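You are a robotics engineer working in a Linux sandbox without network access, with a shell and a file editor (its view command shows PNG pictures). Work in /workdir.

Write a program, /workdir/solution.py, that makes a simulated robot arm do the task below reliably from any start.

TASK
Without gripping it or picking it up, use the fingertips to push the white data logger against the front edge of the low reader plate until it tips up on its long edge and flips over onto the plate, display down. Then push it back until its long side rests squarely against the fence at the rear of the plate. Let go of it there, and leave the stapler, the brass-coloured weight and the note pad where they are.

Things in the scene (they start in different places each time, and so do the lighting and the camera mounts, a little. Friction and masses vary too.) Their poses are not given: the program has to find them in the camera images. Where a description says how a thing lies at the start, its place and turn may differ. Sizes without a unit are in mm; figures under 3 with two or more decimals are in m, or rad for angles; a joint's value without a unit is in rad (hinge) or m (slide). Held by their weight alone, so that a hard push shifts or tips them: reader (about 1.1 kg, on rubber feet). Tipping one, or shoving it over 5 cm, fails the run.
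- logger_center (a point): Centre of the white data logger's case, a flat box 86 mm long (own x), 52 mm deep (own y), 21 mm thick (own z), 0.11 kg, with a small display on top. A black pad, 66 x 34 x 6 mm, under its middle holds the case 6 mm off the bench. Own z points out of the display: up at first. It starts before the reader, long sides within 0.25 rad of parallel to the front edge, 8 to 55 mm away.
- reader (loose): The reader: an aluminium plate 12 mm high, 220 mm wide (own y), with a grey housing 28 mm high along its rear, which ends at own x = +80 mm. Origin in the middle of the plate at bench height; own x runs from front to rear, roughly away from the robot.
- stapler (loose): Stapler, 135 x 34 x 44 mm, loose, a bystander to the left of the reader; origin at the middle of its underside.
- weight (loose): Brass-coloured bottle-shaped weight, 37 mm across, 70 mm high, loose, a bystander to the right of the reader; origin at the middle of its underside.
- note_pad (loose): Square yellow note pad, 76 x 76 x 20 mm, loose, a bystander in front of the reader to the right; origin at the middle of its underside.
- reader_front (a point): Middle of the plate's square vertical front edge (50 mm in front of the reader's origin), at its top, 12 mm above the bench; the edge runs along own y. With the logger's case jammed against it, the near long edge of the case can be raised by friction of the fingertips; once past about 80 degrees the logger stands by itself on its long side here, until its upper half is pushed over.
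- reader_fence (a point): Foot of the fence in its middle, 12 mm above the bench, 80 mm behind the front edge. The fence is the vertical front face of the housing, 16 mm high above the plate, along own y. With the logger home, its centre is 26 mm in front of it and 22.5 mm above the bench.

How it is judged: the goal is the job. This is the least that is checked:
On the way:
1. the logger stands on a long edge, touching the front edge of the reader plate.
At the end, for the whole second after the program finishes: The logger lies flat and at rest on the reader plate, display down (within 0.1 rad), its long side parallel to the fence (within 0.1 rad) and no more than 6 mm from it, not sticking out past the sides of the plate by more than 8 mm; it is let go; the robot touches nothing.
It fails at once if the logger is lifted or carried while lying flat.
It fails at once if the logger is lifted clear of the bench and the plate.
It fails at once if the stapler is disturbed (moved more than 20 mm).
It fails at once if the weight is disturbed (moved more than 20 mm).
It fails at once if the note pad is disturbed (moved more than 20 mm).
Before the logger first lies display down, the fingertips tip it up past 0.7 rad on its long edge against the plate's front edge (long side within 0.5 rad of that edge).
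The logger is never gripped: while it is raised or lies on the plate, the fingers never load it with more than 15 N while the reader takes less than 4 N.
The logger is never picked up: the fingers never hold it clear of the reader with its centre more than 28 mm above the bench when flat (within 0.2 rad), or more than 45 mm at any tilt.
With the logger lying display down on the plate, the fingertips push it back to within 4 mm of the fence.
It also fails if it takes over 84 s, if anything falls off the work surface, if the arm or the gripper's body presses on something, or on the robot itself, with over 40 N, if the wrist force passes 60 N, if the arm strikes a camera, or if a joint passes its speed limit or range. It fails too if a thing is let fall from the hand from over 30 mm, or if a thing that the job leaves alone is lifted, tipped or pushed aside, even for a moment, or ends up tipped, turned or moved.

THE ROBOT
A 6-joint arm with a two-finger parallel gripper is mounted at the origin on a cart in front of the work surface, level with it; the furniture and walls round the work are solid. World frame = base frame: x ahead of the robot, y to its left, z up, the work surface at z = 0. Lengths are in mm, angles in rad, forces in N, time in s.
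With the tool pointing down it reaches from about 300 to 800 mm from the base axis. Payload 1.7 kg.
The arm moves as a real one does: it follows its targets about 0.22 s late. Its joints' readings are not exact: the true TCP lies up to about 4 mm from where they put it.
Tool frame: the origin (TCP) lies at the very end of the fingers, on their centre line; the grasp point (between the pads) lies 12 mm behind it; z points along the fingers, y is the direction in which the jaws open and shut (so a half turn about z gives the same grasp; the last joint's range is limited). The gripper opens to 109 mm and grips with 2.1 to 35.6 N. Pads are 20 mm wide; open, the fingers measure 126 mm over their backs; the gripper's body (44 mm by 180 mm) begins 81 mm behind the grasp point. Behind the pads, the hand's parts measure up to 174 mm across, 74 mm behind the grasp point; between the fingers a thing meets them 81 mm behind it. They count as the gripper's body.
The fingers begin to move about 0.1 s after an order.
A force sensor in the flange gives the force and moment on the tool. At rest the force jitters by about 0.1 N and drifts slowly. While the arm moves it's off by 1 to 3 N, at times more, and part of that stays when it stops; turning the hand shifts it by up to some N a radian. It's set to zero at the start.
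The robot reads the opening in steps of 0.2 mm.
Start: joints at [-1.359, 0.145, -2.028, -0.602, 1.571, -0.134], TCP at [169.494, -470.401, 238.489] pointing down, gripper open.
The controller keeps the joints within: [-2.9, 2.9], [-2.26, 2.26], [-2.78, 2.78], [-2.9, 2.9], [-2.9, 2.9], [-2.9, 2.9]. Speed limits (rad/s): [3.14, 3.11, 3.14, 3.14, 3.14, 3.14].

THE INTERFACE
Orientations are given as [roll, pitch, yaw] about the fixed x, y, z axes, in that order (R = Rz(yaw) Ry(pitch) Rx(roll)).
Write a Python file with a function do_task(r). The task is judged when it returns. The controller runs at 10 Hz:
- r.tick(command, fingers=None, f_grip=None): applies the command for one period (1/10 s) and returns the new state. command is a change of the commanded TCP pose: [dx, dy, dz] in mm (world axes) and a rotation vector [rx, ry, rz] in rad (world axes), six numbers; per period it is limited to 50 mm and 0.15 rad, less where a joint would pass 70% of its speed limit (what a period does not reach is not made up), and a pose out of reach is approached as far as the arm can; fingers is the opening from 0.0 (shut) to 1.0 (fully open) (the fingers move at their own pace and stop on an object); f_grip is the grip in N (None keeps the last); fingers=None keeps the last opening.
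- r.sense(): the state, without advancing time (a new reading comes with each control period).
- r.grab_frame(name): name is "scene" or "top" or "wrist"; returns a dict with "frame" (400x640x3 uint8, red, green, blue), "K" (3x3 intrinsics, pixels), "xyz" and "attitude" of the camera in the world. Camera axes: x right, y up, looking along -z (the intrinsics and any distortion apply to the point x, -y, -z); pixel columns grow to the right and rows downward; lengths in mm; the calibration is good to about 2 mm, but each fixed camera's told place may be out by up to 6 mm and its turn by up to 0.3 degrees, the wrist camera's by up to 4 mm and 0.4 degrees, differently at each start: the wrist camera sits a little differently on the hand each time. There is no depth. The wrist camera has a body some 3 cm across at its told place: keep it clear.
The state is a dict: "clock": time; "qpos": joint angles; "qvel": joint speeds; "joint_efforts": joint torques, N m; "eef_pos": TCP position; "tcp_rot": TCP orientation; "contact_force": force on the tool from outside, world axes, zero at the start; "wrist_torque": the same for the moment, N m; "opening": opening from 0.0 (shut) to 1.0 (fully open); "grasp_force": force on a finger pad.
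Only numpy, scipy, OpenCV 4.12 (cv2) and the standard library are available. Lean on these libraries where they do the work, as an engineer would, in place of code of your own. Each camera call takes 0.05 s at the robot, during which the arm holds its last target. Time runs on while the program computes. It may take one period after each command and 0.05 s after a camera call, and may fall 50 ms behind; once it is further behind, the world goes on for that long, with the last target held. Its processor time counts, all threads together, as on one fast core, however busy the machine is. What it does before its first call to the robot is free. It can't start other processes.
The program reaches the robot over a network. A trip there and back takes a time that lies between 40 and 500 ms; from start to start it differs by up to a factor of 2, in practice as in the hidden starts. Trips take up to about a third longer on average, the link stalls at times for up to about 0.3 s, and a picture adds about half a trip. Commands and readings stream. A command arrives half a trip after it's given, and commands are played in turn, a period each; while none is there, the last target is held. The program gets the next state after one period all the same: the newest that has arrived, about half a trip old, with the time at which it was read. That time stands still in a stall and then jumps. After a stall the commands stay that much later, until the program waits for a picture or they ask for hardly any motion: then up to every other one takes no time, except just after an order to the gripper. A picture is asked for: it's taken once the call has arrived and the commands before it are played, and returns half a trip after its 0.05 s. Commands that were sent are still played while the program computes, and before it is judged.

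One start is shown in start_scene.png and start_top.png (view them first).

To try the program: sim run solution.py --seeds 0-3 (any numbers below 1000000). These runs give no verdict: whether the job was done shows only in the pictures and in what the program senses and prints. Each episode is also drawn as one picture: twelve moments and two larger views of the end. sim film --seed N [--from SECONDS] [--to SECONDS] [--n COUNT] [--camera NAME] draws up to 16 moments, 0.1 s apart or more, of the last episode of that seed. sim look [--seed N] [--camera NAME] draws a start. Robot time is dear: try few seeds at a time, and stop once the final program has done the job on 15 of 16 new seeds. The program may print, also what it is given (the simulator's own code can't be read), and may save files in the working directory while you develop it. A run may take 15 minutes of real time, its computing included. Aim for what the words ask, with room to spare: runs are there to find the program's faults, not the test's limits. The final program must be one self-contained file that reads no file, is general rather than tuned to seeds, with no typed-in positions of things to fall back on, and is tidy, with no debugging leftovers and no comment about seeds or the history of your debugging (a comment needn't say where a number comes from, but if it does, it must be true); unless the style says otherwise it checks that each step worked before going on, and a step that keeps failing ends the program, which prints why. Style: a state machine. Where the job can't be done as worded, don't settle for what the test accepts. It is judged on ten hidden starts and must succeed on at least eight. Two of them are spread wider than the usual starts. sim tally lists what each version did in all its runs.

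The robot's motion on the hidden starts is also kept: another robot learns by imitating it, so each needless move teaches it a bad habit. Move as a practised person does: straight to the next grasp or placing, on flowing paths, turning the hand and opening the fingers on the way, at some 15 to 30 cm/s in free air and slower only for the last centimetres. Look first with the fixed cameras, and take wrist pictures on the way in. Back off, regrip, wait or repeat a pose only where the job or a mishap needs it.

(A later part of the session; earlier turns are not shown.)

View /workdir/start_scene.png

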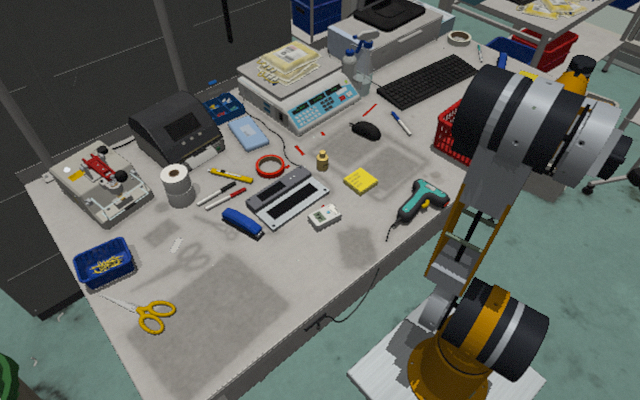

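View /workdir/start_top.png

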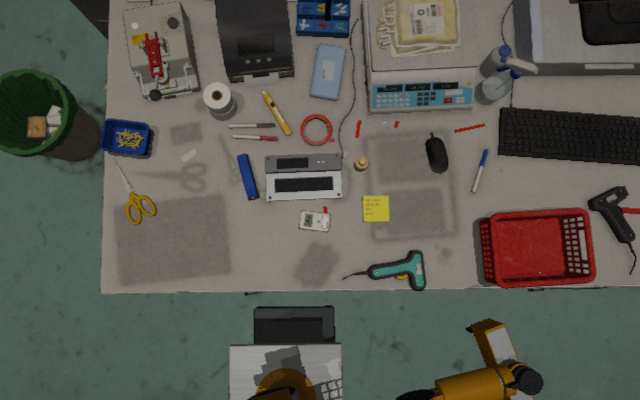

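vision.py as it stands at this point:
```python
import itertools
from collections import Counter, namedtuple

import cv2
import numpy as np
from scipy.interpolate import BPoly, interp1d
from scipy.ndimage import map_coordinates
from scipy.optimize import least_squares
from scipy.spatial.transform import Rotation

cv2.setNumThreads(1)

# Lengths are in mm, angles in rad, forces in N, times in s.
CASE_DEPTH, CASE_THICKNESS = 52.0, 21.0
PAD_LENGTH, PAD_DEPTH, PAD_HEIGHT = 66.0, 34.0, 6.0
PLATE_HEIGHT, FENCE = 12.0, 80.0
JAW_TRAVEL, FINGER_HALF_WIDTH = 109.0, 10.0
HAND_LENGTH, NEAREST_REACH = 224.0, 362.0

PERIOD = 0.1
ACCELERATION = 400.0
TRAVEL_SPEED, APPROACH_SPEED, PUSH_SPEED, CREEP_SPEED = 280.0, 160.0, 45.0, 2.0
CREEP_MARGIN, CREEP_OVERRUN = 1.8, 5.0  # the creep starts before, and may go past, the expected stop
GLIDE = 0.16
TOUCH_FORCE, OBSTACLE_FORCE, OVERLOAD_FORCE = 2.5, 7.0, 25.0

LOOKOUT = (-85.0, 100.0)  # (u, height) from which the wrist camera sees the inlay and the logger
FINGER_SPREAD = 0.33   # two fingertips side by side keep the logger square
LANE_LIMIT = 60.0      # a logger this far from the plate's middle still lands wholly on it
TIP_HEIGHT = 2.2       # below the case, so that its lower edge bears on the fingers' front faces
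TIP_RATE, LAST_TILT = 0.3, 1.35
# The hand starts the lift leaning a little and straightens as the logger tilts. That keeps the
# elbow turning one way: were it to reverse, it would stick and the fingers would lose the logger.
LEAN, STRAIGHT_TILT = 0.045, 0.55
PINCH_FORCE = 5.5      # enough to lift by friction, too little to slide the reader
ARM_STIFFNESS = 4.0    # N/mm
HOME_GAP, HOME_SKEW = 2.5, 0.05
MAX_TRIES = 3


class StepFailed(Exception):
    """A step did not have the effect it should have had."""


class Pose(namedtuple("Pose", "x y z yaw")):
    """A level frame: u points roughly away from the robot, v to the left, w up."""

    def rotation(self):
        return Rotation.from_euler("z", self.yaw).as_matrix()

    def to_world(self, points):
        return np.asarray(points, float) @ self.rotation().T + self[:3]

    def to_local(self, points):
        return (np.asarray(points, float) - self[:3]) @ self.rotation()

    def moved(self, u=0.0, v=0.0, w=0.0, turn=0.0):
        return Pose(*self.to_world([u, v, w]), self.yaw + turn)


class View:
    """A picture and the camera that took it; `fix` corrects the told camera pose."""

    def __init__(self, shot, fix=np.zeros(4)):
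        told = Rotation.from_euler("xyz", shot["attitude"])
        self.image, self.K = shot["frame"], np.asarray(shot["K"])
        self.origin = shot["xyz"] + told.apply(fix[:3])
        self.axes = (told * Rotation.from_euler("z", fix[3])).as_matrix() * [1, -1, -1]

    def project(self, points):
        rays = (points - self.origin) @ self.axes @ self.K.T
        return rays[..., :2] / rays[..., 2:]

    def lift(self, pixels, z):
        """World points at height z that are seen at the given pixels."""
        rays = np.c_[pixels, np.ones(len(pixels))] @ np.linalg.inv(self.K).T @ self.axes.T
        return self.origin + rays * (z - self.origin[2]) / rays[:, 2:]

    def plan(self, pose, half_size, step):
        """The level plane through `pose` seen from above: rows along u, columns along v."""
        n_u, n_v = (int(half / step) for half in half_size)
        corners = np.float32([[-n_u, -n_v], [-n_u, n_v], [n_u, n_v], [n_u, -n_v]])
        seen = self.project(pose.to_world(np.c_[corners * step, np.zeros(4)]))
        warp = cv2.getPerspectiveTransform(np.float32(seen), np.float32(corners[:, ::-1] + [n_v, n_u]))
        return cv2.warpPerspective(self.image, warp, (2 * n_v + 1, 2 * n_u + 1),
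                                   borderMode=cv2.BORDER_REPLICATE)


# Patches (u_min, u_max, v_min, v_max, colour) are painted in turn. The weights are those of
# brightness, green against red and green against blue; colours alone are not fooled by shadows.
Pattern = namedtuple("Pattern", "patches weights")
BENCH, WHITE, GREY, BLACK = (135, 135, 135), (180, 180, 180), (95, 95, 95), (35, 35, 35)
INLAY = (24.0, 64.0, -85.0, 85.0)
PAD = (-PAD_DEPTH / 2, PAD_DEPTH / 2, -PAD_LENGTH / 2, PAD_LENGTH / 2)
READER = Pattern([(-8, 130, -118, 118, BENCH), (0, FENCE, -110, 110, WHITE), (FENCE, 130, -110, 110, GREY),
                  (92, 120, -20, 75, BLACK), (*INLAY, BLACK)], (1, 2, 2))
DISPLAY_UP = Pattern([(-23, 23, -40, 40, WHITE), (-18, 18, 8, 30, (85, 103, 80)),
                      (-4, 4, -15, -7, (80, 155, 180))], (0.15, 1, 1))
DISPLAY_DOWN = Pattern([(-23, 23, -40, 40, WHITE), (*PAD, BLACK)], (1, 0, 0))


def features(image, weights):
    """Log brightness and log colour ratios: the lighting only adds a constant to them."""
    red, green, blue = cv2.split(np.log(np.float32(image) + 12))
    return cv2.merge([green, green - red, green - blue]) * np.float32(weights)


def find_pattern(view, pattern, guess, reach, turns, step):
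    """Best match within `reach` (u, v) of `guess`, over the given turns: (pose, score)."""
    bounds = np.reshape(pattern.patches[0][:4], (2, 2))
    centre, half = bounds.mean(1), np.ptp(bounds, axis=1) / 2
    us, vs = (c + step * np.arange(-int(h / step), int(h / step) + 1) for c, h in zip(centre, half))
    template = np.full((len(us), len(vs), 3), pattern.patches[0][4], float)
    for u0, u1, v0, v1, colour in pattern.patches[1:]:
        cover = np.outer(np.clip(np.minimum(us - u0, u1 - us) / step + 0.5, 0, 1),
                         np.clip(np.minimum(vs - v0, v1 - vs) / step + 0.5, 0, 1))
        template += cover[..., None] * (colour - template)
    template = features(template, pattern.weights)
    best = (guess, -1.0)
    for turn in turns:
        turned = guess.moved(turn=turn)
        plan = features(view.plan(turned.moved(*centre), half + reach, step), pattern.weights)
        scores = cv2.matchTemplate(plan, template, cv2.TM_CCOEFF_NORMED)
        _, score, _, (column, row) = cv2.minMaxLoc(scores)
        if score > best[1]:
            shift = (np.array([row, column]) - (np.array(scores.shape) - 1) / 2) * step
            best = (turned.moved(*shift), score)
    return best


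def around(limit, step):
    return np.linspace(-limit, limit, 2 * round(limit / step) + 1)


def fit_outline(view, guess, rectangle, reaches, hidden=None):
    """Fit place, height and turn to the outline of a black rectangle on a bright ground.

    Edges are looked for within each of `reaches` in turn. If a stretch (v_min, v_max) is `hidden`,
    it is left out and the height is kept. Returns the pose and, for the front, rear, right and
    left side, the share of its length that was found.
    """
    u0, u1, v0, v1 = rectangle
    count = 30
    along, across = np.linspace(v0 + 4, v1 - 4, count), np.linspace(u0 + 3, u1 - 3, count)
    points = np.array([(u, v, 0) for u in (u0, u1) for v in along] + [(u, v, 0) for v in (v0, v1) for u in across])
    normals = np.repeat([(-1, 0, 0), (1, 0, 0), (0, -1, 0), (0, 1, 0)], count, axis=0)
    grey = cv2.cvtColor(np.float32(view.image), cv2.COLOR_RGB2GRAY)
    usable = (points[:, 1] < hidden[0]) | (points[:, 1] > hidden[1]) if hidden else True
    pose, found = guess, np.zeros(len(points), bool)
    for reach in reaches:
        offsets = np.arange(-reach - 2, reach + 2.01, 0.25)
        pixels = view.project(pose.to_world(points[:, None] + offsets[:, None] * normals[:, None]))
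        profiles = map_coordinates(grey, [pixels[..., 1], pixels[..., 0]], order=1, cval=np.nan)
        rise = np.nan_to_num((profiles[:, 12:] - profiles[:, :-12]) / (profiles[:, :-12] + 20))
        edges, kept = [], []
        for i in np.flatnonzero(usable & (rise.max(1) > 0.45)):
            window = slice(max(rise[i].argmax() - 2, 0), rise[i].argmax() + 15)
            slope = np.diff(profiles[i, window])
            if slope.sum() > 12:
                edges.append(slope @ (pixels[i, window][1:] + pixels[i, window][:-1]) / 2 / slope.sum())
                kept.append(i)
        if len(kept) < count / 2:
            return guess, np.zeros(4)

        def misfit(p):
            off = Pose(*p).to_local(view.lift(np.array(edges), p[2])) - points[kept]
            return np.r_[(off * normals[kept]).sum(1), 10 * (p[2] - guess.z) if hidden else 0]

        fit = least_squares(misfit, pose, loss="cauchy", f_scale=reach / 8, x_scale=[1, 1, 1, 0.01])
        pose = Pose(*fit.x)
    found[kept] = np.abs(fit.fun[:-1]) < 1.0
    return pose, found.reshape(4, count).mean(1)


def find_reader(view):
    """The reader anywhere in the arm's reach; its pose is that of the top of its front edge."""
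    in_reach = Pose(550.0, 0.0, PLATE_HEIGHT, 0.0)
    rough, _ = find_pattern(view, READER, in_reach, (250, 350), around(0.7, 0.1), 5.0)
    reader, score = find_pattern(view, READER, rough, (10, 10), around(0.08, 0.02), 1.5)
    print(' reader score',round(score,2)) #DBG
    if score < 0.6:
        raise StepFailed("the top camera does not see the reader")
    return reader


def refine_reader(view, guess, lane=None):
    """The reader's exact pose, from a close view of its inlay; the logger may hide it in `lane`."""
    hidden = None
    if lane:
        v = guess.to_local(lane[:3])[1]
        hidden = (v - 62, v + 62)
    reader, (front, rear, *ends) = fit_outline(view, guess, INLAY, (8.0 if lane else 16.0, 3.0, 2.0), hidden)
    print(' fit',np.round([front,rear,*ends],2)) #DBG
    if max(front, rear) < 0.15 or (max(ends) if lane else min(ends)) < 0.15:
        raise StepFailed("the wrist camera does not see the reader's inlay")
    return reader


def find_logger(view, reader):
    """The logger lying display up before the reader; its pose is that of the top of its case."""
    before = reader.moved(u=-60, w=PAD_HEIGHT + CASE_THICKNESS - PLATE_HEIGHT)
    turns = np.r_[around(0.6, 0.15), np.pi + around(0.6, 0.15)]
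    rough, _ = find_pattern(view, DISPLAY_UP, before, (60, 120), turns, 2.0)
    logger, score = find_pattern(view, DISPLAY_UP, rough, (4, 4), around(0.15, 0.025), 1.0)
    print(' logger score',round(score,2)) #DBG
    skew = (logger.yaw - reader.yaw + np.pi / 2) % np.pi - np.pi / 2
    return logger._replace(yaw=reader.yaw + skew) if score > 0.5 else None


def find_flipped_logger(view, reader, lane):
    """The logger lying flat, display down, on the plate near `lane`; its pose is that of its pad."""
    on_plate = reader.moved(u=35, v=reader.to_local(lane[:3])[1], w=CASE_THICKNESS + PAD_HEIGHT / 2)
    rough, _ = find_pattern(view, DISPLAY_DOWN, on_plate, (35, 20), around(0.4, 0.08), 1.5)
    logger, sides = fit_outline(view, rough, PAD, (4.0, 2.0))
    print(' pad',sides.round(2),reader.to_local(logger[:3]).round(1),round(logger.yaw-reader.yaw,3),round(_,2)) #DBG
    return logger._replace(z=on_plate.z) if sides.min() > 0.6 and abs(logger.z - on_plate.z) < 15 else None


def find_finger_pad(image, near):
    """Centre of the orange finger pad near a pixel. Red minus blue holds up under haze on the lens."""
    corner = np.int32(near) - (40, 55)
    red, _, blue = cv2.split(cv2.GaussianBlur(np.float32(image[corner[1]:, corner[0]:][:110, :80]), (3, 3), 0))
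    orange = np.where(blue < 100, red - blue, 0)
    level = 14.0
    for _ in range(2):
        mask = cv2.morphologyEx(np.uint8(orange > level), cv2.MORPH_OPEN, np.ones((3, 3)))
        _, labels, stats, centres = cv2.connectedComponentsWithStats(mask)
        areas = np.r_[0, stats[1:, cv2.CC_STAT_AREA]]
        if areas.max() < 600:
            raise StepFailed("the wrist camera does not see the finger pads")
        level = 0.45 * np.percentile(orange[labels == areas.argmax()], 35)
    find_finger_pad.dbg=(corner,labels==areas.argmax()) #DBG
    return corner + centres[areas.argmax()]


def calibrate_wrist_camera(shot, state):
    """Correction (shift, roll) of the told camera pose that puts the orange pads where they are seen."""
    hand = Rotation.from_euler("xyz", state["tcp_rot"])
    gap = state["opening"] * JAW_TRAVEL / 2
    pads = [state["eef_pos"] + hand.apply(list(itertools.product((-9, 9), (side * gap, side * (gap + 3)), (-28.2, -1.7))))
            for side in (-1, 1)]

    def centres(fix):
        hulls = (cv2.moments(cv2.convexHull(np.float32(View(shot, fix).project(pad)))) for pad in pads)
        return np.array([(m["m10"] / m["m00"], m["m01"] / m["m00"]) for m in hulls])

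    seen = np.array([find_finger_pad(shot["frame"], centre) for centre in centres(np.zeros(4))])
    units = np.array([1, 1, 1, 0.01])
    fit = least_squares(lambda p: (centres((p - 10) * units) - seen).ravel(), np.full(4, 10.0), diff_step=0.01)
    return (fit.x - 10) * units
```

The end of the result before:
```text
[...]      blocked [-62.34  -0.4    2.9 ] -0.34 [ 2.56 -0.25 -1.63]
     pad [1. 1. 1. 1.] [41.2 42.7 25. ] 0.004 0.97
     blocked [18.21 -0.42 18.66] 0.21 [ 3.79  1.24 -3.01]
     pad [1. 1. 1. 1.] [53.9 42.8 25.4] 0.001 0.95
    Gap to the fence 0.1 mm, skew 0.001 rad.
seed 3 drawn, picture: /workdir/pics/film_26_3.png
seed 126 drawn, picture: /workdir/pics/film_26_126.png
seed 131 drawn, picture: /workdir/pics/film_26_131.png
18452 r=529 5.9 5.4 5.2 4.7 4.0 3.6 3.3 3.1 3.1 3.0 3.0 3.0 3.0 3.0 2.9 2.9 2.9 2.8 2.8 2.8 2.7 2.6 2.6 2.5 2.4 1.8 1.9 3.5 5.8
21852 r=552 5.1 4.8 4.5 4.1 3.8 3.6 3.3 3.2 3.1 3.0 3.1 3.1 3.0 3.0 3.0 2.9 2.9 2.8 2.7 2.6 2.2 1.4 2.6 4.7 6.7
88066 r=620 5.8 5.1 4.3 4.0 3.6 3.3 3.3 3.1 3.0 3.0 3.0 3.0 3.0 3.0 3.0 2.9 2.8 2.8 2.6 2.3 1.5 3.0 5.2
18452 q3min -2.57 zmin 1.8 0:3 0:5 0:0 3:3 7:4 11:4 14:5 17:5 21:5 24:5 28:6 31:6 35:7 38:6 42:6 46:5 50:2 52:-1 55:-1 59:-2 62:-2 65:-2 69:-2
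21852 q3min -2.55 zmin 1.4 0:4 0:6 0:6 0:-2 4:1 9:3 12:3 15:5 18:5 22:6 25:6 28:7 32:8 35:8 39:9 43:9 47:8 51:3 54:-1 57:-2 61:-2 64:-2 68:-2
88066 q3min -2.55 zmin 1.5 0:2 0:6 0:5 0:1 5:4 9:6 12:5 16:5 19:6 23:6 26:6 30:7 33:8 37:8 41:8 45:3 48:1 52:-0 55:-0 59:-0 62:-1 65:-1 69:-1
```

```bash
cd /workdir; python3 - <<'E'
s=open('vision.py').read()+open('motion.py').read()
s=''.join(l for l in s.splitlines(True) if '#DBG' not in l)
a=s.index('# Lengths are in mm'); b=s.index('class StepFailed')
s=s[:a]+'''# Sizes of the things and of the hand.
CASE_DEPTH, CASE_THICKNESS = 52.0, 21.0
PAD_LENGTH, PAD_DEPTH, PAD_HEIGHT = 66.0, 34.0, 6.0
PLATE_HEIGHT, FENCE = 12.0, 80.0
JAW_TRAVEL, FINGER_HALF_WIDTH, HAND_LENGTH = 109.0, 10.0, 224.0
NEAREST_REACH = 362.0     # of the upright hand at bench height, with the elbow short of its limit

# Moving and pushing.
PERIOD = 0.1
ACCELERATION = 400.0
TRAVEL_SPEED, APPROACH_SPEED, PUSH_SPEED, CREEP_SPEED = 280.0, 160.0, 45.0, 2.0
CREEP_MARGIN = 1.8        # a push slows to a creep this far before the expected stop
CREEP_OVERRUN = 5.0       # and gives up this far past it
GLIDE = 0.16              # slope on which a push sinks to its final height
TOUCH_FORCE, OBSTACLE_FORCE, OVERLOAD_FORCE = 2.5, 7.0, 25.0
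LOOKOUT = (-85.0, 100.0)  # (u, height) from which the wrist camera sees the inlay and the logger
FINGER_SPREAD = 0.33      # two fingertips side by side keep the logger square
LANE_LIMIT = 60.0         # a logger this far from the plate's middle still lands wholly on it

# Flipping.
TIP_HEIGHT = 2.2          # below the case, so that its lower edge bears on the fingers' front faces
TIP_RATE, LAST_TILT = 0.3, 1.35
PINCH_FORCE = 5.5         # enough to lift by friction, too little to slide the reader
ARM_STIFFNESS = 4.0       # N/mm
# The hand starts the lift leaning a little and straightens as the logger tilts. That keeps the
# elbow turning one way: were it to reverse, it would stick and the fingers would lose the logger.
LEAN, STRAIGHT_TILT = 0.045, 0.55

HOME_GAP, HOME_SKEW = 2.5, 0.05
MAX_TRIES = 3


'''+s[b:]
s=s.replace("(8.0 if lane else 16.0, 3.0, 2.0)","(12.0 if lane else 16.0, 3.0, 2.0)")
s='''"""Flip the data logger onto the reader plate with the fingertips and push it back to the fence.

States:  survey -> jam -> flip -> check_flip -> push_home -> check_home
After a mishap, look_again picks the step that fits: jam, topple or push_home.

Lengths are in mm, angles in rad, forces in N, times in s.
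"""
'''+s
s=s.replace("    # Helpers\n\n","").replace("    # States\n\n","")
s=s.replace('''def around(limit, step):
''','''def around(limit, step):
    """Values from -limit to limit, about `step` apart."""
''')
open('solution.py','w').write(s)
E
cat solution.py; python3 -m pyflakes solution.py 2>&1 | head -3; awk 'length>120' solution.py
```

```bash
cd /workdir; sim run solution.py --seeds 2001-2008
```

```text
"""Flip the data logger onto the reader plate with the fingertips and push it back to the fence.

States:  survey -> jam -> flip -> check_flip -> push_home -> check_home
After a mishap, look_again picks the step that fits: jam, topple or push_home.

Lengths are in mm, angles in rad, forces in N, times in s.
"""
import itertools
from collections import Counter, namedtuple

import cv2
import numpy as np
from scipy.interpolate import BPoly, interp1d
from scipy.ndimage import map_coordinates
from scipy.optimize import least_squares
from scipy.spatial.transform import Rotation

cv2.setNumThreads(1)

# Sizes of the things and of the hand.
CASE_DEPTH, CASE_THICKNESS = 52.0, 21.0
PAD_LENGTH, PAD_DEPTH, PAD_HEIGHT = 66.0, 34.0, 6.0
PLATE_HEIGHT, FENCE = 12.0, 80.0
JAW_TRAVEL, FINGER_HALF_WIDTH, HAND_LENGTH = 109.0, 10.0, 224.0
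NEAREST_REACH = 362.0     # of the upright hand at bench height, with the elbow short of its limit

# Moving and pushing.
PERIOD = 0.1
ACCELERATION = 400.0
TRAVEL_SPEED, APPROACH_SPEED, PUSH_SPEED, CREEP_SPEED = 280.0, 160.0, 45.0, 2.0
CREEP_MARGIN = 1.8        # a push slows to a creep this far before the expected stop
CREEP_OVERRUN = 5.0       # and gives up this far past it
GLIDE = 0.16              # slope on which a push sinks to its final height
TOUCH_FORCE, OBSTACLE_FORCE, OVERLOAD_FORCE = 2.5, 7.0, 25.0
LOOKOUT = (-85.0, 100.0)  # (u, height) from which the wrist camera sees the inlay and the logger
FINGER_SPREAD = 0.33      # two fingertips side by side keep the logger square
LANE_LIMIT = 60.0         # a logger this far from the plate's middle still lands wholly on it

# Flipping.
TIP_HEIGHT = 2.2          # below the case, so that its lower edge bears on the fingers' front faces
TIP_RATE, LAST_TILT = 0.3, 1.35
PINCH_FORCE = 5.5         # enough to lift by friction, too little to slide the reader
ARM_STIFFNESS = 4.0       # N/mm
# The hand starts the lift leaning a little and straightens as the logger tilts. That keeps the
# elbow turning one way: were it to reverse, it would stick and the fingers would lose the logger.
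LEAN, STRAIGHT_TILT = 0.045, 0.55

HOME_GAP, HOME_SKEW = 2.5, 0.05
MAX_TRIES = 3


class StepFailed(Exception):
    """A step did not have the effect it should have had."""


class Pose(namedtuple("Pose", "x y z yaw")):
    """A level frame: u points roughly away from the robot, v to the left, w up."""

    def rotation(self):
        return Rotation.from_euler("z", self.yaw).as_matrix()

    def to_world(self, points):
        return np.asarray(points, float) @ self.rotation().T + self[:3]

    def to_local(self, points):
        return (np.asarray(points, float) - self[:3]) @ self.rotation()

    def moved(self, u=0.0, v=0.0, w=0.0, turn=0.0):
        return Pose(*self.to_world([u, v, w]), self.yaw + turn)


class View:
    """A picture and the camera that took it; `fix` corrects the told camera pose."""

    def __init__(self, shot, fix=np.zeros(4)):
        told = Rotation.from_euler("xyz", shot["attitude"])
        self.image, self.K = shot["frame"], np.asarray(shot["K"])
        self.origin = shot["xyz"] + told.apply(fix[:3])
        self.axes = (told * Rotation.from_euler("z", fix[3])).as_matrix() * [1, -1, -1]

    def project(self, points):
        rays = (points - self.origin) @ self.axes @ self.K.T
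        return rays[..., :2] / rays[..., 2:]

    def lift(self, pixels, z):
        """World points at height z that are seen at the given pixels."""
        rays = np.c_[pixels, np.ones(len(pixels))] @ np.linalg.inv(self.K).T @ self.axes.T
        return self.origin + rays * (z - self.origin[2]) / rays[:, 2:]

    def plan(self, pose, half_size, step):
        """The level plane through `pose` seen from above: rows along u, columns along v."""
        n_u, n_v = (int(half / step) for half in half_size)
        corners = np.float32([[-n_u, -n_v], [-n_u, n_v], [n_u, n_v], [n_u, -n_v]])
        seen = self.project(pose.to_world(np.c_[corners * step, np.zeros(4)]))
        warp = cv2.getPerspectiveTransform(np.float32(seen), np.float32(corners[:, ::-1] + [n_v, n_u]))
        return cv2.warpPerspective(self.image, warp, (2 * n_v + 1, 2 * n_u + 1),
                                   borderMode=cv2.BORDER_REPLICATE)


# Patches (u_min, u_max, v_min, v_max, colour) are painted in turn. The weights are those of
# brightness, green against red and green against blue; colours alone are not fooled by shadows.
Pattern = namedtuple("Pattern", "patches weights")
BENCH, WHITE, GREY, BLACK = (135, 135, 135), (180, 180, 180), (95, 95, 95), (35, 35, 35)
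INLAY = (24.0, 64.0, -85.0, 85.0)
PAD = (-PAD_DEPTH / 2, PAD_DEPTH / 2, -PAD_LENGTH / 2, PAD_LENGTH / 2)
READER = Pattern([(-8, 130, -118, 118, BENCH), (0, FENCE, -110, 110, WHITE), (FENCE, 130, -110, 110, GREY),
                  (92, 120, -20, 75, BLACK), (*INLAY, BLACK)], (1, 2, 2))
DISPLAY_UP = Pattern([(-23, 23, -40, 40, WHITE), (-18, 18, 8, 30, (85, 103, 80)),
                      (-4, 4, -15, -7, (80, 155, 180))], (0.15, 1, 1))
DISPLAY_DOWN = Pattern([(-23, 23, -40, 40, WHITE), (*PAD, BLACK)], (1, 0, 0))


def features(image, weights):
    """Log brightness and log colour ratios: the lighting only adds a constant to them."""
    red, green, blue = cv2.split(np.log(np.float32(image) + 12))
    return cv2.merge([green, green - red, green - blue]) * np.float32(weights)


def find_pattern(view, pattern, guess, reach, turns, step):
    """Best match within `reach` (u, v) of `guess`, over the given turns: (pose, score)."""
    bounds = np.reshape(pattern.patches[0][:4], (2, 2))
    centre, half = bounds.mean(1), np.ptp(bounds, axis=1) / 2
    us, vs = (c + step * np.arange(-int(h / step), int(h / step) + 1) for c, h in zip(centre, half))
    template = np.full((len(us), len(vs), 3), pattern.patches[0][4], float)
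    for u0, u1, v0, v1, colour in pattern.patches[1:]:
        cover = np.outer(np.clip(np.minimum(us - u0, u1 - us) / step + 0.5, 0, 1),
                         np.clip(np.minimum(vs - v0, v1 - vs) / step + 0.5, 0, 1))
        template += cover[..., None] * (colour - template)
    template = features(template, pattern.weights)
    best = (guess, -1.0)
    for turn in turns:
        turned = guess.moved(turn=turn)
        plan = features(view.plan(turned.moved(*centre), half + reach, step), pattern.weights)
        scores = cv2.matchTemplate(plan, template, cv2.TM_CCOEFF_NORMED)
        _, score, _, (column, row) = cv2.minMaxLoc(scores)
        if score > best[1]:
            shift = (np.array([row, column]) - (np.array(scores.shape) - 1) / 2) * step
            best = (turned.moved(*shift), score)
    return best


def around(limit, step):
    """Values from -limit to limit, about `step` apart."""
    return np.linspace(-limit, limit, 2 * round(limit / step) + 1)


def fit_outline(view, guess, rectangle, reaches, hidden=None):
    """Fit place, height and turn to the outline of a black rectangle on a bright ground.

    Edges are looked for within each of `reaches` in turn. If a stretch (v_min, v_max) is `hidden`,
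    it is left out and the height is kept. Returns the pose and, for the front, rear, right and
    left side, the share of its length that was found.
    """
    u0, u1, v0, v1 = rectangle
    count = 30
    along, across = np.linspace(v0 + 4, v1 - 4, count), np.linspace(u0 + 3, u1 - 3, count)
    points = np.array([(u, v, 0) for u in (u0, u1) for v in along] + [(u, v, 0) for v in (v0, v1) for u in across])
    normals = np.repeat([(-1, 0, 0), (1, 0, 0), (0, -1, 0), (0, 1, 0)], count, axis=0)
    grey = cv2.cvtColor(np.float32(view.image), cv2.COLOR_RGB2GRAY)
    usable = (points[:, 1] < hidden[0]) | (points[:, 1] > hidden[1]) if hidden else True
    pose, found = guess, np.zeros(len(points), bool)
    for reach in reaches:
        offsets = np.arange(-reach - 2, reach + 2.01, 0.25)
        pixels = view.project(pose.to_world(points[:, None] + offsets[:, None] * normals[:, None]))
        profiles = map_coordinates(grey, [pixels[..., 1], pixels[..., 0]], order=1, cval=np.nan)
        rise = np.nan_to_num((profiles[:, 12:] - profiles[:, :-12]) / (profiles[:, :-12] + 20))
        edges, kept = [], []
        for i in np.flatnonzero(usable & (rise.max(1) > 0.45)):
            window = slice(max(rise[i].argmax() - 2, 0), rise[i].argmax() + 15)
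            slope = np.diff(profiles[i, window])
            if slope.sum() > 12:
                edges.append(slope @ (pixels[i, window][1:] + pixels[i, window][:-1]) / 2 / slope.sum())
                kept.append(i)
        if len(kept) < count / 2:
            return guess, np.zeros(4)

        def misfit(p):
            off = Pose(*p).to_local(view.lift(np.array(edges), p[2])) - points[kept]
            return np.r_[(off * normals[kept]).sum(1), 10 * (p[2] - guess.z) if hidden else 0]

        fit = least_squares(misfit, pose, loss="cauchy", f_scale=reach / 8, x_scale=[1, 1, 1, 0.01])
        pose = Pose(*fit.x)
    found[kept] = np.abs(fit.fun[:-1]) < 1.0
    return pose, found.reshape(4, count).mean(1)


def find_reader(view):
    """The reader anywhere in the arm's reach; its pose is that of the top of its front edge."""
    in_reach = Pose(550.0, 0.0, PLATE_HEIGHT, 0.0)
    rough, _ = find_pattern(view, READER, in_reach, (250, 350), around(0.7, 0.1), 5.0)
    reader, score = find_pattern(view, READER, rough, (10, 10), around(0.08, 0.02), 1.5)
    if score < 0.6:
        raise StepFailed("the top camera does not see the reader")
    return reader


def refine_reader(view, guess, lane=None):
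    """The reader's exact pose, from a close view of its inlay; the logger may hide it in `lane`."""
    hidden = None
    if lane:
        v = guess.to_local(lane[:3])[1]
        hidden = (v - 62, v + 62)
    reader, (front, rear, *ends) = fit_outline(view, guess, INLAY, (12.0 if lane else 16.0, 3.0, 2.0), hidden)
    if max(front, rear) < 0.15 or (max(ends) if lane else min(ends)) < 0.15:
        raise StepFailed("the wrist camera does not see the reader's inlay")
    return reader


def find_logger(view, reader):
    """The logger lying display up before the reader; its pose is that of the top of its case."""
    before = reader.moved(u=-60, w=PAD_HEIGHT + CASE_THICKNESS - PLATE_HEIGHT)
    turns = np.r_[around(0.6, 0.15), np.pi + around(0.6, 0.15)]
    rough, _ = find_pattern(view, DISPLAY_UP, before, (60, 120), turns, 2.0)
    logger, score = find_pattern(view, DISPLAY_UP, rough, (4, 4), around(0.15, 0.025), 1.0)
    skew = (logger.yaw - reader.yaw + np.pi / 2) % np.pi - np.pi / 2
    return logger._replace(yaw=reader.yaw + skew) if score > 0.5 else None


def find_flipped_logger(view, reader, lane):
    """The logger lying flat, display down, on the plate near `lane`; its pose is that of its pad."""
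    on_plate = reader.moved(u=35, v=reader.to_local(lane[:3])[1], w=CASE_THICKNESS + PAD_HEIGHT / 2)
    rough, _ = find_pattern(view, DISPLAY_DOWN, on_plate, (35, 20), around(0.4, 0.08), 1.5)
    logger, sides = fit_outline(view, rough, PAD, (4.0, 2.0))
    return logger._replace(z=on_plate.z) if sides.min() > 0.6 and abs(logger.z - on_plate.z) < 15 else None


def find_finger_pad(image, near):
    """Centre of the orange finger pad near a pixel. Red minus blue holds up under haze on the lens."""
    corner = np.int32(near) - (40, 55)
    red, _, blue = cv2.split(cv2.GaussianBlur(np.float32(image[corner[1]:, corner[0]:][:110, :80]), (3, 3), 0))
    orange = np.where(blue < 100, red - blue, 0)
    level = 14.0
    for _ in range(2):
        mask = cv2.morphologyEx(np.uint8(orange > level), cv2.MORPH_OPEN, np.ones((3, 3)))
        _, labels, stats, centres = cv2.connectedComponentsWithStats(mask)
        areas = np.r_[0, stats[1:, cv2.CC_STAT_AREA]]
        if areas.max() < 600:
            raise StepFailed("the wrist camera does not see the finger pads")
        level = 0.45 * np.percentile(orange[labels == areas.argmax()], 35)
    return corner + centres[areas.argmax()]


def calibrate_wrist_camera(shot, state):
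    """Correction (shift, roll) of the told camera pose that puts the orange pads where they are seen."""
    hand = Rotation.from_euler("xyz", state["tcp_rot"])
    gap = state["opening"] * JAW_TRAVEL / 2
    pads = [state["eef_pos"] + hand.apply(list(itertools.product((-9, 9), (side * gap, side * (gap + 3)), (-28.2, -1.7))))
            for side in (-1, 1)]

    def centres(fix):
        hulls = (cv2.moments(cv2.convexHull(np.float32(View(shot, fix).project(pad)))) for pad in pads)
        return np.array([(m["m10"] / m["m00"], m["m01"] / m["m00"]) for m in hulls])

    seen = np.array([find_finger_pad(shot["frame"], centre) for centre in centres(np.zeros(4))])
    units = np.array([1, 1, 1, 0.01])
    fit = least_squares(lambda p: (centres((p - 10) * units) - seen).ravel(), np.full(4, 10.0), diff_step=0.01)
    return (fit.x - 10) * units


class Arm:
    """Streams targets for the downward hand to the robot and keeps the readings.

    The jaws lie across the heading `yaw`; with a positive `lean` the fingertips lead the hand.
    """

    def __init__(self, robot):
        self.robot = robot
        self.state = robot.sense()
        self.target, self.yaw, self.lean = self.position, self.state["tcp_rot"][2], 0.0
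        self.sent = (self.target, Rotation.from_euler("xyz", self.state["tcp_rot"]))
        self.forces = [self.state["contact_force"]]

    @property
    def position(self):
        return np.array(self.state["eef_pos"], float)

    def force(self, samples):
        return np.median(self.forces[-samples:], axis=0)

    def step(self, target, yaw, lean, fingers=None):
        self.target, self.yaw, self.lean = target, yaw, lean
        # Close to the base, the hand leans outward to keep the elbow off its limit.
        lean = min(lean, (np.hypot(*target[:2]) - NEAREST_REACH) / HAND_LENGTH)
        place = target + [0, 0, FINGER_HALF_WIDTH * max(0.0, -lean)]
        attitude = Rotation.from_euler("xyz", [np.pi, -lean, yaw])
        turn = (attitude * self.sent[1].inv()).as_rotvec()
        self.state = self.robot.tick([*(place - self.sent[0]), *turn], fingers=fingers)
        self.sent = (place, attitude)
        self.forces.append(self.state["contact_force"])

    def catch_up(self):
        """Give the lagging arm time to slow down, so that a wrist picture is sharp."""
        for _ in range(2):
            self.step(self.target, self.yaw, self.lean)

    def follow(self, waypoints, yaw, lean=0.0, fingers=None, start_speed=0.0, end_speed=0.0):
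        """Flow through (point, speed) waypoints, rounding corners and turning the hand on the way."""
        corners = np.array([[*self.target, waypoints[0][1]]] + [[*p, speed] for p, speed in waypoints])
        legs = np.linalg.norm(np.diff(corners[:, :3], axis=0), axis=1) + 1e-6
        path = [corners[:1]]
        for i in range(1, len(corners) - 1):
            cut = 0.45 * min(legs[i - 1], legs[i])
            ends = [corners[i] + (corners[j] - corners[i]) * cut / legs[min(i, j)] for j in (i - 1, i + 1)]
            path.append(BPoly(np.array([ends[0], corners[i], ends[1]])[:, None], [0, 1])(np.linspace(0, 1, 12)))
        path = np.vstack(path + [corners[-1:]])
        knots = np.r_[0, np.cumsum(np.linalg.norm(np.diff(path[:, :3], axis=0), axis=1) + 1e-6)]
        along = interp1d(knots, path, axis=0)

        distance = np.linspace(0, knots[-1], 300)
        limit = np.r_[start_speed, along(distance[1:-1])[:, 3], end_speed]
        speed = np.sqrt((limit ** 2 + 2 * ACCELERATION * np.abs(distance - distance[:, None])).min(1))
        time = np.r_[0, np.cumsum(2 * np.diff(distance) / (speed[1:] + speed[:-1]))]
        ticks = np.interp(np.linspace(0, time[-1], int(time[-1] / PERIOD) + 2), time, distance)

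        turning = interp1d([0, 0.8 * knots[-1], knots[-1]], [(self.yaw, self.lean), (yaw, lean), (yaw, lean)], axis=0)
        for done in ticks[1:]:
            self.step(along(done)[:3], *turning(done), fingers)


class Job:
    """The state machine. Each state is a method that returns the next state, or None at the end."""

    def __init__(self, robot):
        self.robot = robot
        self.arm = Arm(robot)
        self.camera_fix = self.reader = self.logger = None
        self.lane = None      # frame on the bench under the front edge; the fingers push along its u
        self.unloaded = None  # the force reading with nothing resisting the fingers
        self.contact = None   # u of the TCP when the pushed logger was stopped

    def run(self):
        state, tries = self.survey, Counter()
        try:
            while state:
                tries[state] += 1
                if tries[state] > MAX_TRIES:
                    raise StepFailed(f"step '{state.__name__}' was tried {MAX_TRIES} times without success")
                state = state()
            print("Done: the logger lies display down against the fence.")
        except StepFailed as reason:
            print(f"Stopped: {reason}.")

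    def move(self, *waypoints, **options):
        """Flow through (u, v, height, speed) waypoints of the lane, with the hand square to it."""
        self.arm.follow([(self.lane.to_world(point), speed) for *point, speed in waypoints], self.lane.yaw, **options)

    def line_up(self):
        """Lay the lane through the logger; returns the (u, v) in it for the fingers to come down at."""
        v = self.reader.to_local(self.logger[:3])[1]
        self.lane = self.reader.moved(v=np.clip(v, -LANE_LIMIT, LANE_LIMIT), w=-PLATE_HEIGHT)
        u, v, _ = self.lane.to_local(self.logger[:3])
        clearance = 10 + 30 * abs(self.logger.yaw - self.lane.yaw)
        return u - CASE_DEPTH / 2 - FINGER_HALF_WIDTH - clearance, v

    def wrist_view(self):
        """Take a wrist picture and bring the reader's pose up to date from it."""
        view = View(self.robot.grab_frame("wrist"), self.camera_fix)
        self.reader = refine_reader(view, self.reader, None if self.contact is None else self.lane)
        return view

    def load(self):
        """The force with which the fingers press, in the lane's axes."""
        return (self.unloaded - self.arm.force(2)) @ self.lane.rotation()

    def push_until_stopped(self, height, stop, lean=0.0):
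        """Come down behind the logger and push it along the lane. True if it is stopped near u = `stop`."""
        u, v = self.line_up()
        # The push glides down and is at its lowest only when slow: a fingertip that scuffed
        # the surface at speed would dig in.
        end = stop - CREEP_MARGIN
        run = end - u
        self.move((u - 3, v, 50, APPROACH_SPEED), (u, v, height + GLIDE * run + 12, 70),
                  (u, v, height + GLIDE * run, PUSH_SPEED),
                  (end - run / 4, v / 4, height + GLIDE * run / 4, PUSH_SPEED), (end, 0, height, 10),
                  lean=lean, end_speed=CREEP_SPEED)
        self.unloaded = self.arm.force(15)
        ahead = self.lane.rotation()[:, 0] * CREEP_SPEED * PERIOD
        while self.lane.to_local(self.arm.target)[0] < stop + CREEP_OVERRUN:
            self.arm.step(self.arm.target + ahead, self.lane.yaw, lean)
            self.contact = self.lane.to_local(self.arm.position)[0]
            early = self.contact < stop - CREEP_MARGIN
            if self.load()[0] > (OBSTACLE_FORCE if early else TOUCH_FORCE):
                return self.contact > stop - 2 * CREEP_MARGIN
            if early and self.load()[0] < TOUCH_FORCE:
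                self.unloaded = self.arm.force(4)
        return False

    def withdraw(self, u, height):
        """Leave the logger backward, so as not to drag it up, and rise to (u, height)."""
        here = self.lane.to_local(self.arm.target)
        self.move((*(here + [-14, 0, 6]), 80), (u, 0, height, APPROACH_SPEED))

    def survey(self):
        """Find the things from above, then exactly with the wrist camera on the way in."""
        top = View(self.robot.grab_frame("top"))
        self.reader = find_reader(top)
        self.logger = find_logger(top, self.reader)
        if not self.logger:
            print("The top camera does not see the logger; looking again.")
            return self.survey
        self.camera_fix = calibrate_wrist_camera(self.robot.grab_frame("wrist"), self.robot.sense())
        u, v = self.line_up()
        self.move((max(u, LOOKOUT[0]), v, LOOKOUT[1], TRAVEL_SPEED), lean=LEAN, fingers=FINGER_SPREAD)
        self.arm.catch_up()
        # The top camera's view of how the logger lies to the reader serves if the fingers hide it.
        offset, skew = self.reader.to_local(self.logger[:3]), self.logger.yaw - self.reader.yaw
        view = self.wrist_view()
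        self.logger = find_logger(view, self.reader) or self.reader.moved(*offset, skew)
        return self.jam

    def look_again(self):
        """After a mishap, see from the lookout how the logger lies and choose the step that fits."""
        view = self.wrist_view()
        self.logger = find_logger(view, self.reader)
        if self.logger:
            return self.jam
        self.logger = find_flipped_logger(view, self.reader, self.lane)
        return self.push_home if self.logger else self.topple

    def jam(self):
        """Push the logger squarely against the plate's front edge."""
        if self.push_until_stopped(TIP_HEIGHT, -CASE_DEPTH - FINGER_HALF_WIDTH, LEAN):
            return self.flip
        print("The logger did not stop at the plate's front edge.")
        self.withdraw(*LOOKOUT)
        return self.look_again

    def flip(self):
        """Roll the logger up round the plate's top edge, lightly pressed against it, and on over."""
        corner = np.array([-CASE_DEPTH, 0, PAD_HEIGHT - PLATE_HEIGHT])  # its near lower edge, from the pivot
        pivot = np.array([self.contact, 0, TIP_HEIGHT]) - corner
        tilts, squeezes = [0.0], [PINCH_FORCE / ARM_STIFFNESS]
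        while tilts[-1] < LAST_TILT:
            radius = self.lane.to_local(self.arm.position) - pivot
            force = -self.load() @ radius / np.linalg.norm(radius)
            if force > OVERLOAD_FORCE:
                print("The logger is wedged.")
                self.withdraw(*LOOKOUT)
                return self.look_again
            # Readings come late: the force answers the squeeze ordered for the tilt at which it was read.
            read_tilt = np.arctan2(radius[2], -radius[0]) - np.arctan2(corner[2], -corner[0])
            squeeze = squeezes[-1]
            if read_tilt > 0.08:
                wanted = np.interp(read_tilt, tilts, squeezes) + (PINCH_FORCE - force) / ARM_STIFFNESS
                squeeze += np.clip(0.25 * (wanted - squeeze), -0.4, 0.15)
            tilts.append(tilts[-1] + TIP_RATE * PERIOD)
            squeezes.append(np.clip(squeeze, -3.0, 4.0))
            radius = Rotation.from_euler("y", tilts[-1]).apply(corner) * (1 - squeezes[-1] / CASE_DEPTH)
            lean = LEAN * max(0.0, 1 - tilts[-1] / STRAIGHT_TILT) ** 2
            self.arm.step(self.lane.to_world(pivot + radius), self.lane.yaw, lean)
        # The logger now stands up on the plate's edge. The fingertips rise with its upper rim,
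        # between the top of the case and the step of the pad, until it falls over.
        edge = pivot[0]
        self.move((edge - 5, 0, 59, 16), (edge + 5, 0, 62, 25), (edge + 26, 0, 63, 50), start_speed=14)
        return self.check_flip

    def topple(self):
        """Push over a logger that has been left standing at the plate's edge."""
        self.move((-55, 0, 42, APPROACH_SPEED), (-25, 0, 42, 60), (5, 0, 48, 60), (25, 0, 50, 60))
        return self.check_flip

    def check_flip(self):
        """Draw back behind the logger and see that it has landed display down on the plate."""
        self.move((-12, 0, 62, APPROACH_SPEED))
        self.logger = find_flipped_logger(self.wrist_view(), self.reader, self.lane)
        if self.logger:
            return self.push_home
        print("The logger has not landed display down on the plate.")
        self.move((LOOKOUT[0], 0, LOOKOUT[1], APPROACH_SPEED))
        return self.look_again

    def push_home(self):
        """Push the flipped logger back to the fence and let go of it."""
        self.push_until_stopped(PLATE_HEIGHT + 6, FENCE - CASE_DEPTH - FINGER_HALF_WIDTH)
        self.withdraw(-5, 65)
        return self.check_home

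    def check_home(self):
        """See that the logger rests squarely against the fence."""
        self.logger = find_flipped_logger(self.wrist_view(), self.reader, self.lane)
        if not self.logger:
            raise StepFailed("the logger is no longer seen lying on the plate")
        gap = FENCE - CASE_DEPTH / 2 - self.reader.to_local(self.logger[:3])[0]
        skew = self.logger.yaw - self.reader.yaw
        print(f"Gap to the fence {gap:.1f} mm, skew {skew:.3f} rad.")
        return None if gap < HOME_GAP and abs(skew) < HOME_SKEW else self.push_home


def do_task(r):
    Job(r).run()
    pads = [state["eef_pos"] + hand.apply(list(itertools.product((-9, 9), (side * gap, side * (gap + 3)), (-28.2, -1.7))))
```

```text
seed 2001: ran (20.38 s, 0.09 s of it while the program computed)
  peaks (forces smoothed over 0.04 s; joint_speed as a share of its limit): {'wrist_N': 12.63, 'joint_speed': 0.33}
  printed:
    Gap to the fence -0.1 mm, skew 0.000 rad.
    Done: the logger lies display down against the fence.
seed 2002: ran (20.73 s, 0.09 s of it while the program computed)
  peaks (forces smoothed over 0.04 s; joint_speed as a share of its limit): {'wrist_N': 14.69, 'joint_speed': 0.23}
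  printed:
    Gap to the fence -0.2 mm, skew -0.001 rad.
    Done: the logger lies display down against the fence.
seed 2003: ran (19.48 s, 0.08 s of it while the program computed)
  peaks (forces smoothed over 0.04 s; joint_speed as a share of its limit): {'wrist_N': 12.69, 'joint_speed': 0.21}
  printed:
    Gap to the fence -0.1 mm, skew -0.001 rad.
    Done: the logger lies display down against the fence.
seed 2004: ran (19.55 s, 0.08 s of it while the program computed)
  peaks (forces smoothed over 0.04 s; joint_speed as a share of its limit): {'wrist_N': 11.27, 'joint_speed': 0.29}
  printed:
    Gap to the fence 0.2 mm, skew -0.001 rad.
    Done: the logger lies display down against the fence.
seed 2005: ran (20.12 s, 0.09 s of it while the program computed)
  peaks (forces smoothed over 0.04 s; joint_speed as a share of its limit): {'wrist_N': 9.44, 'joint_speed': 0.27}
  printed:
    Gap to the fence -0.0 mm, skew 0.002 rad.
    Done: the logger lies display down against the fence.
seed 2006: ran (21.58 s, 0.09 s of it while the program computed)
  peaks (forces smoothed over 0.04 s; joint_speed as a share of its limit): {'wrist_N': 16.96, 'joint_speed': 0.24}
  printed:
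    Gap to the fence -0.3 mm, skew 0.000 rad.
    Done: the logger lies display down against the fence.
seed 2007: ran (19.79 s, 0.1 s of it while the program computed)
  peaks (forces smoothed over 0.04 s; joint_speed as a share of its limit): {'wrist_N': 11.38, 'joint_speed': 0.29}
  printed:
    Gap to the fence -0.0 mm, skew 0.001 rad.
    Done: the logger lies display down against the fence.
seed 2008: ran (20.75 s, 0.09 s of it while the program computed)
  peaks (forces smoothed over 0.04 s; joint_speed as a share of its limit): {'wrist_N': 9.64, 'joint_speed': 0.24}
  printed:
    Gap to the fence 0.3 mm, skew 0.003 rad.
    Done: the logger lies display down against the fence.
seed 2001 drawn, picture: /workdir/pics/film_34_2001.png
seed 2002 drawn, picture: /workdir/pics/film_34_2002.png
seed 2003 drawn, picture: /workdir/pics/film_34_2003.png
seed 2004 drawn, picture: /workdir/pics/film_34_2004.png
seed 2005 drawn, picture: /workdir/pics/film_34_2005.png
seed 2006 drawn, picture: /workdir/pics/film_34_2006.png
seed 2007 drawn, picture: /workdir/pics/film_34_2007.png
seed 2008 drawn, picture: /workdir/pics/film_34_2008.png
8 run
```

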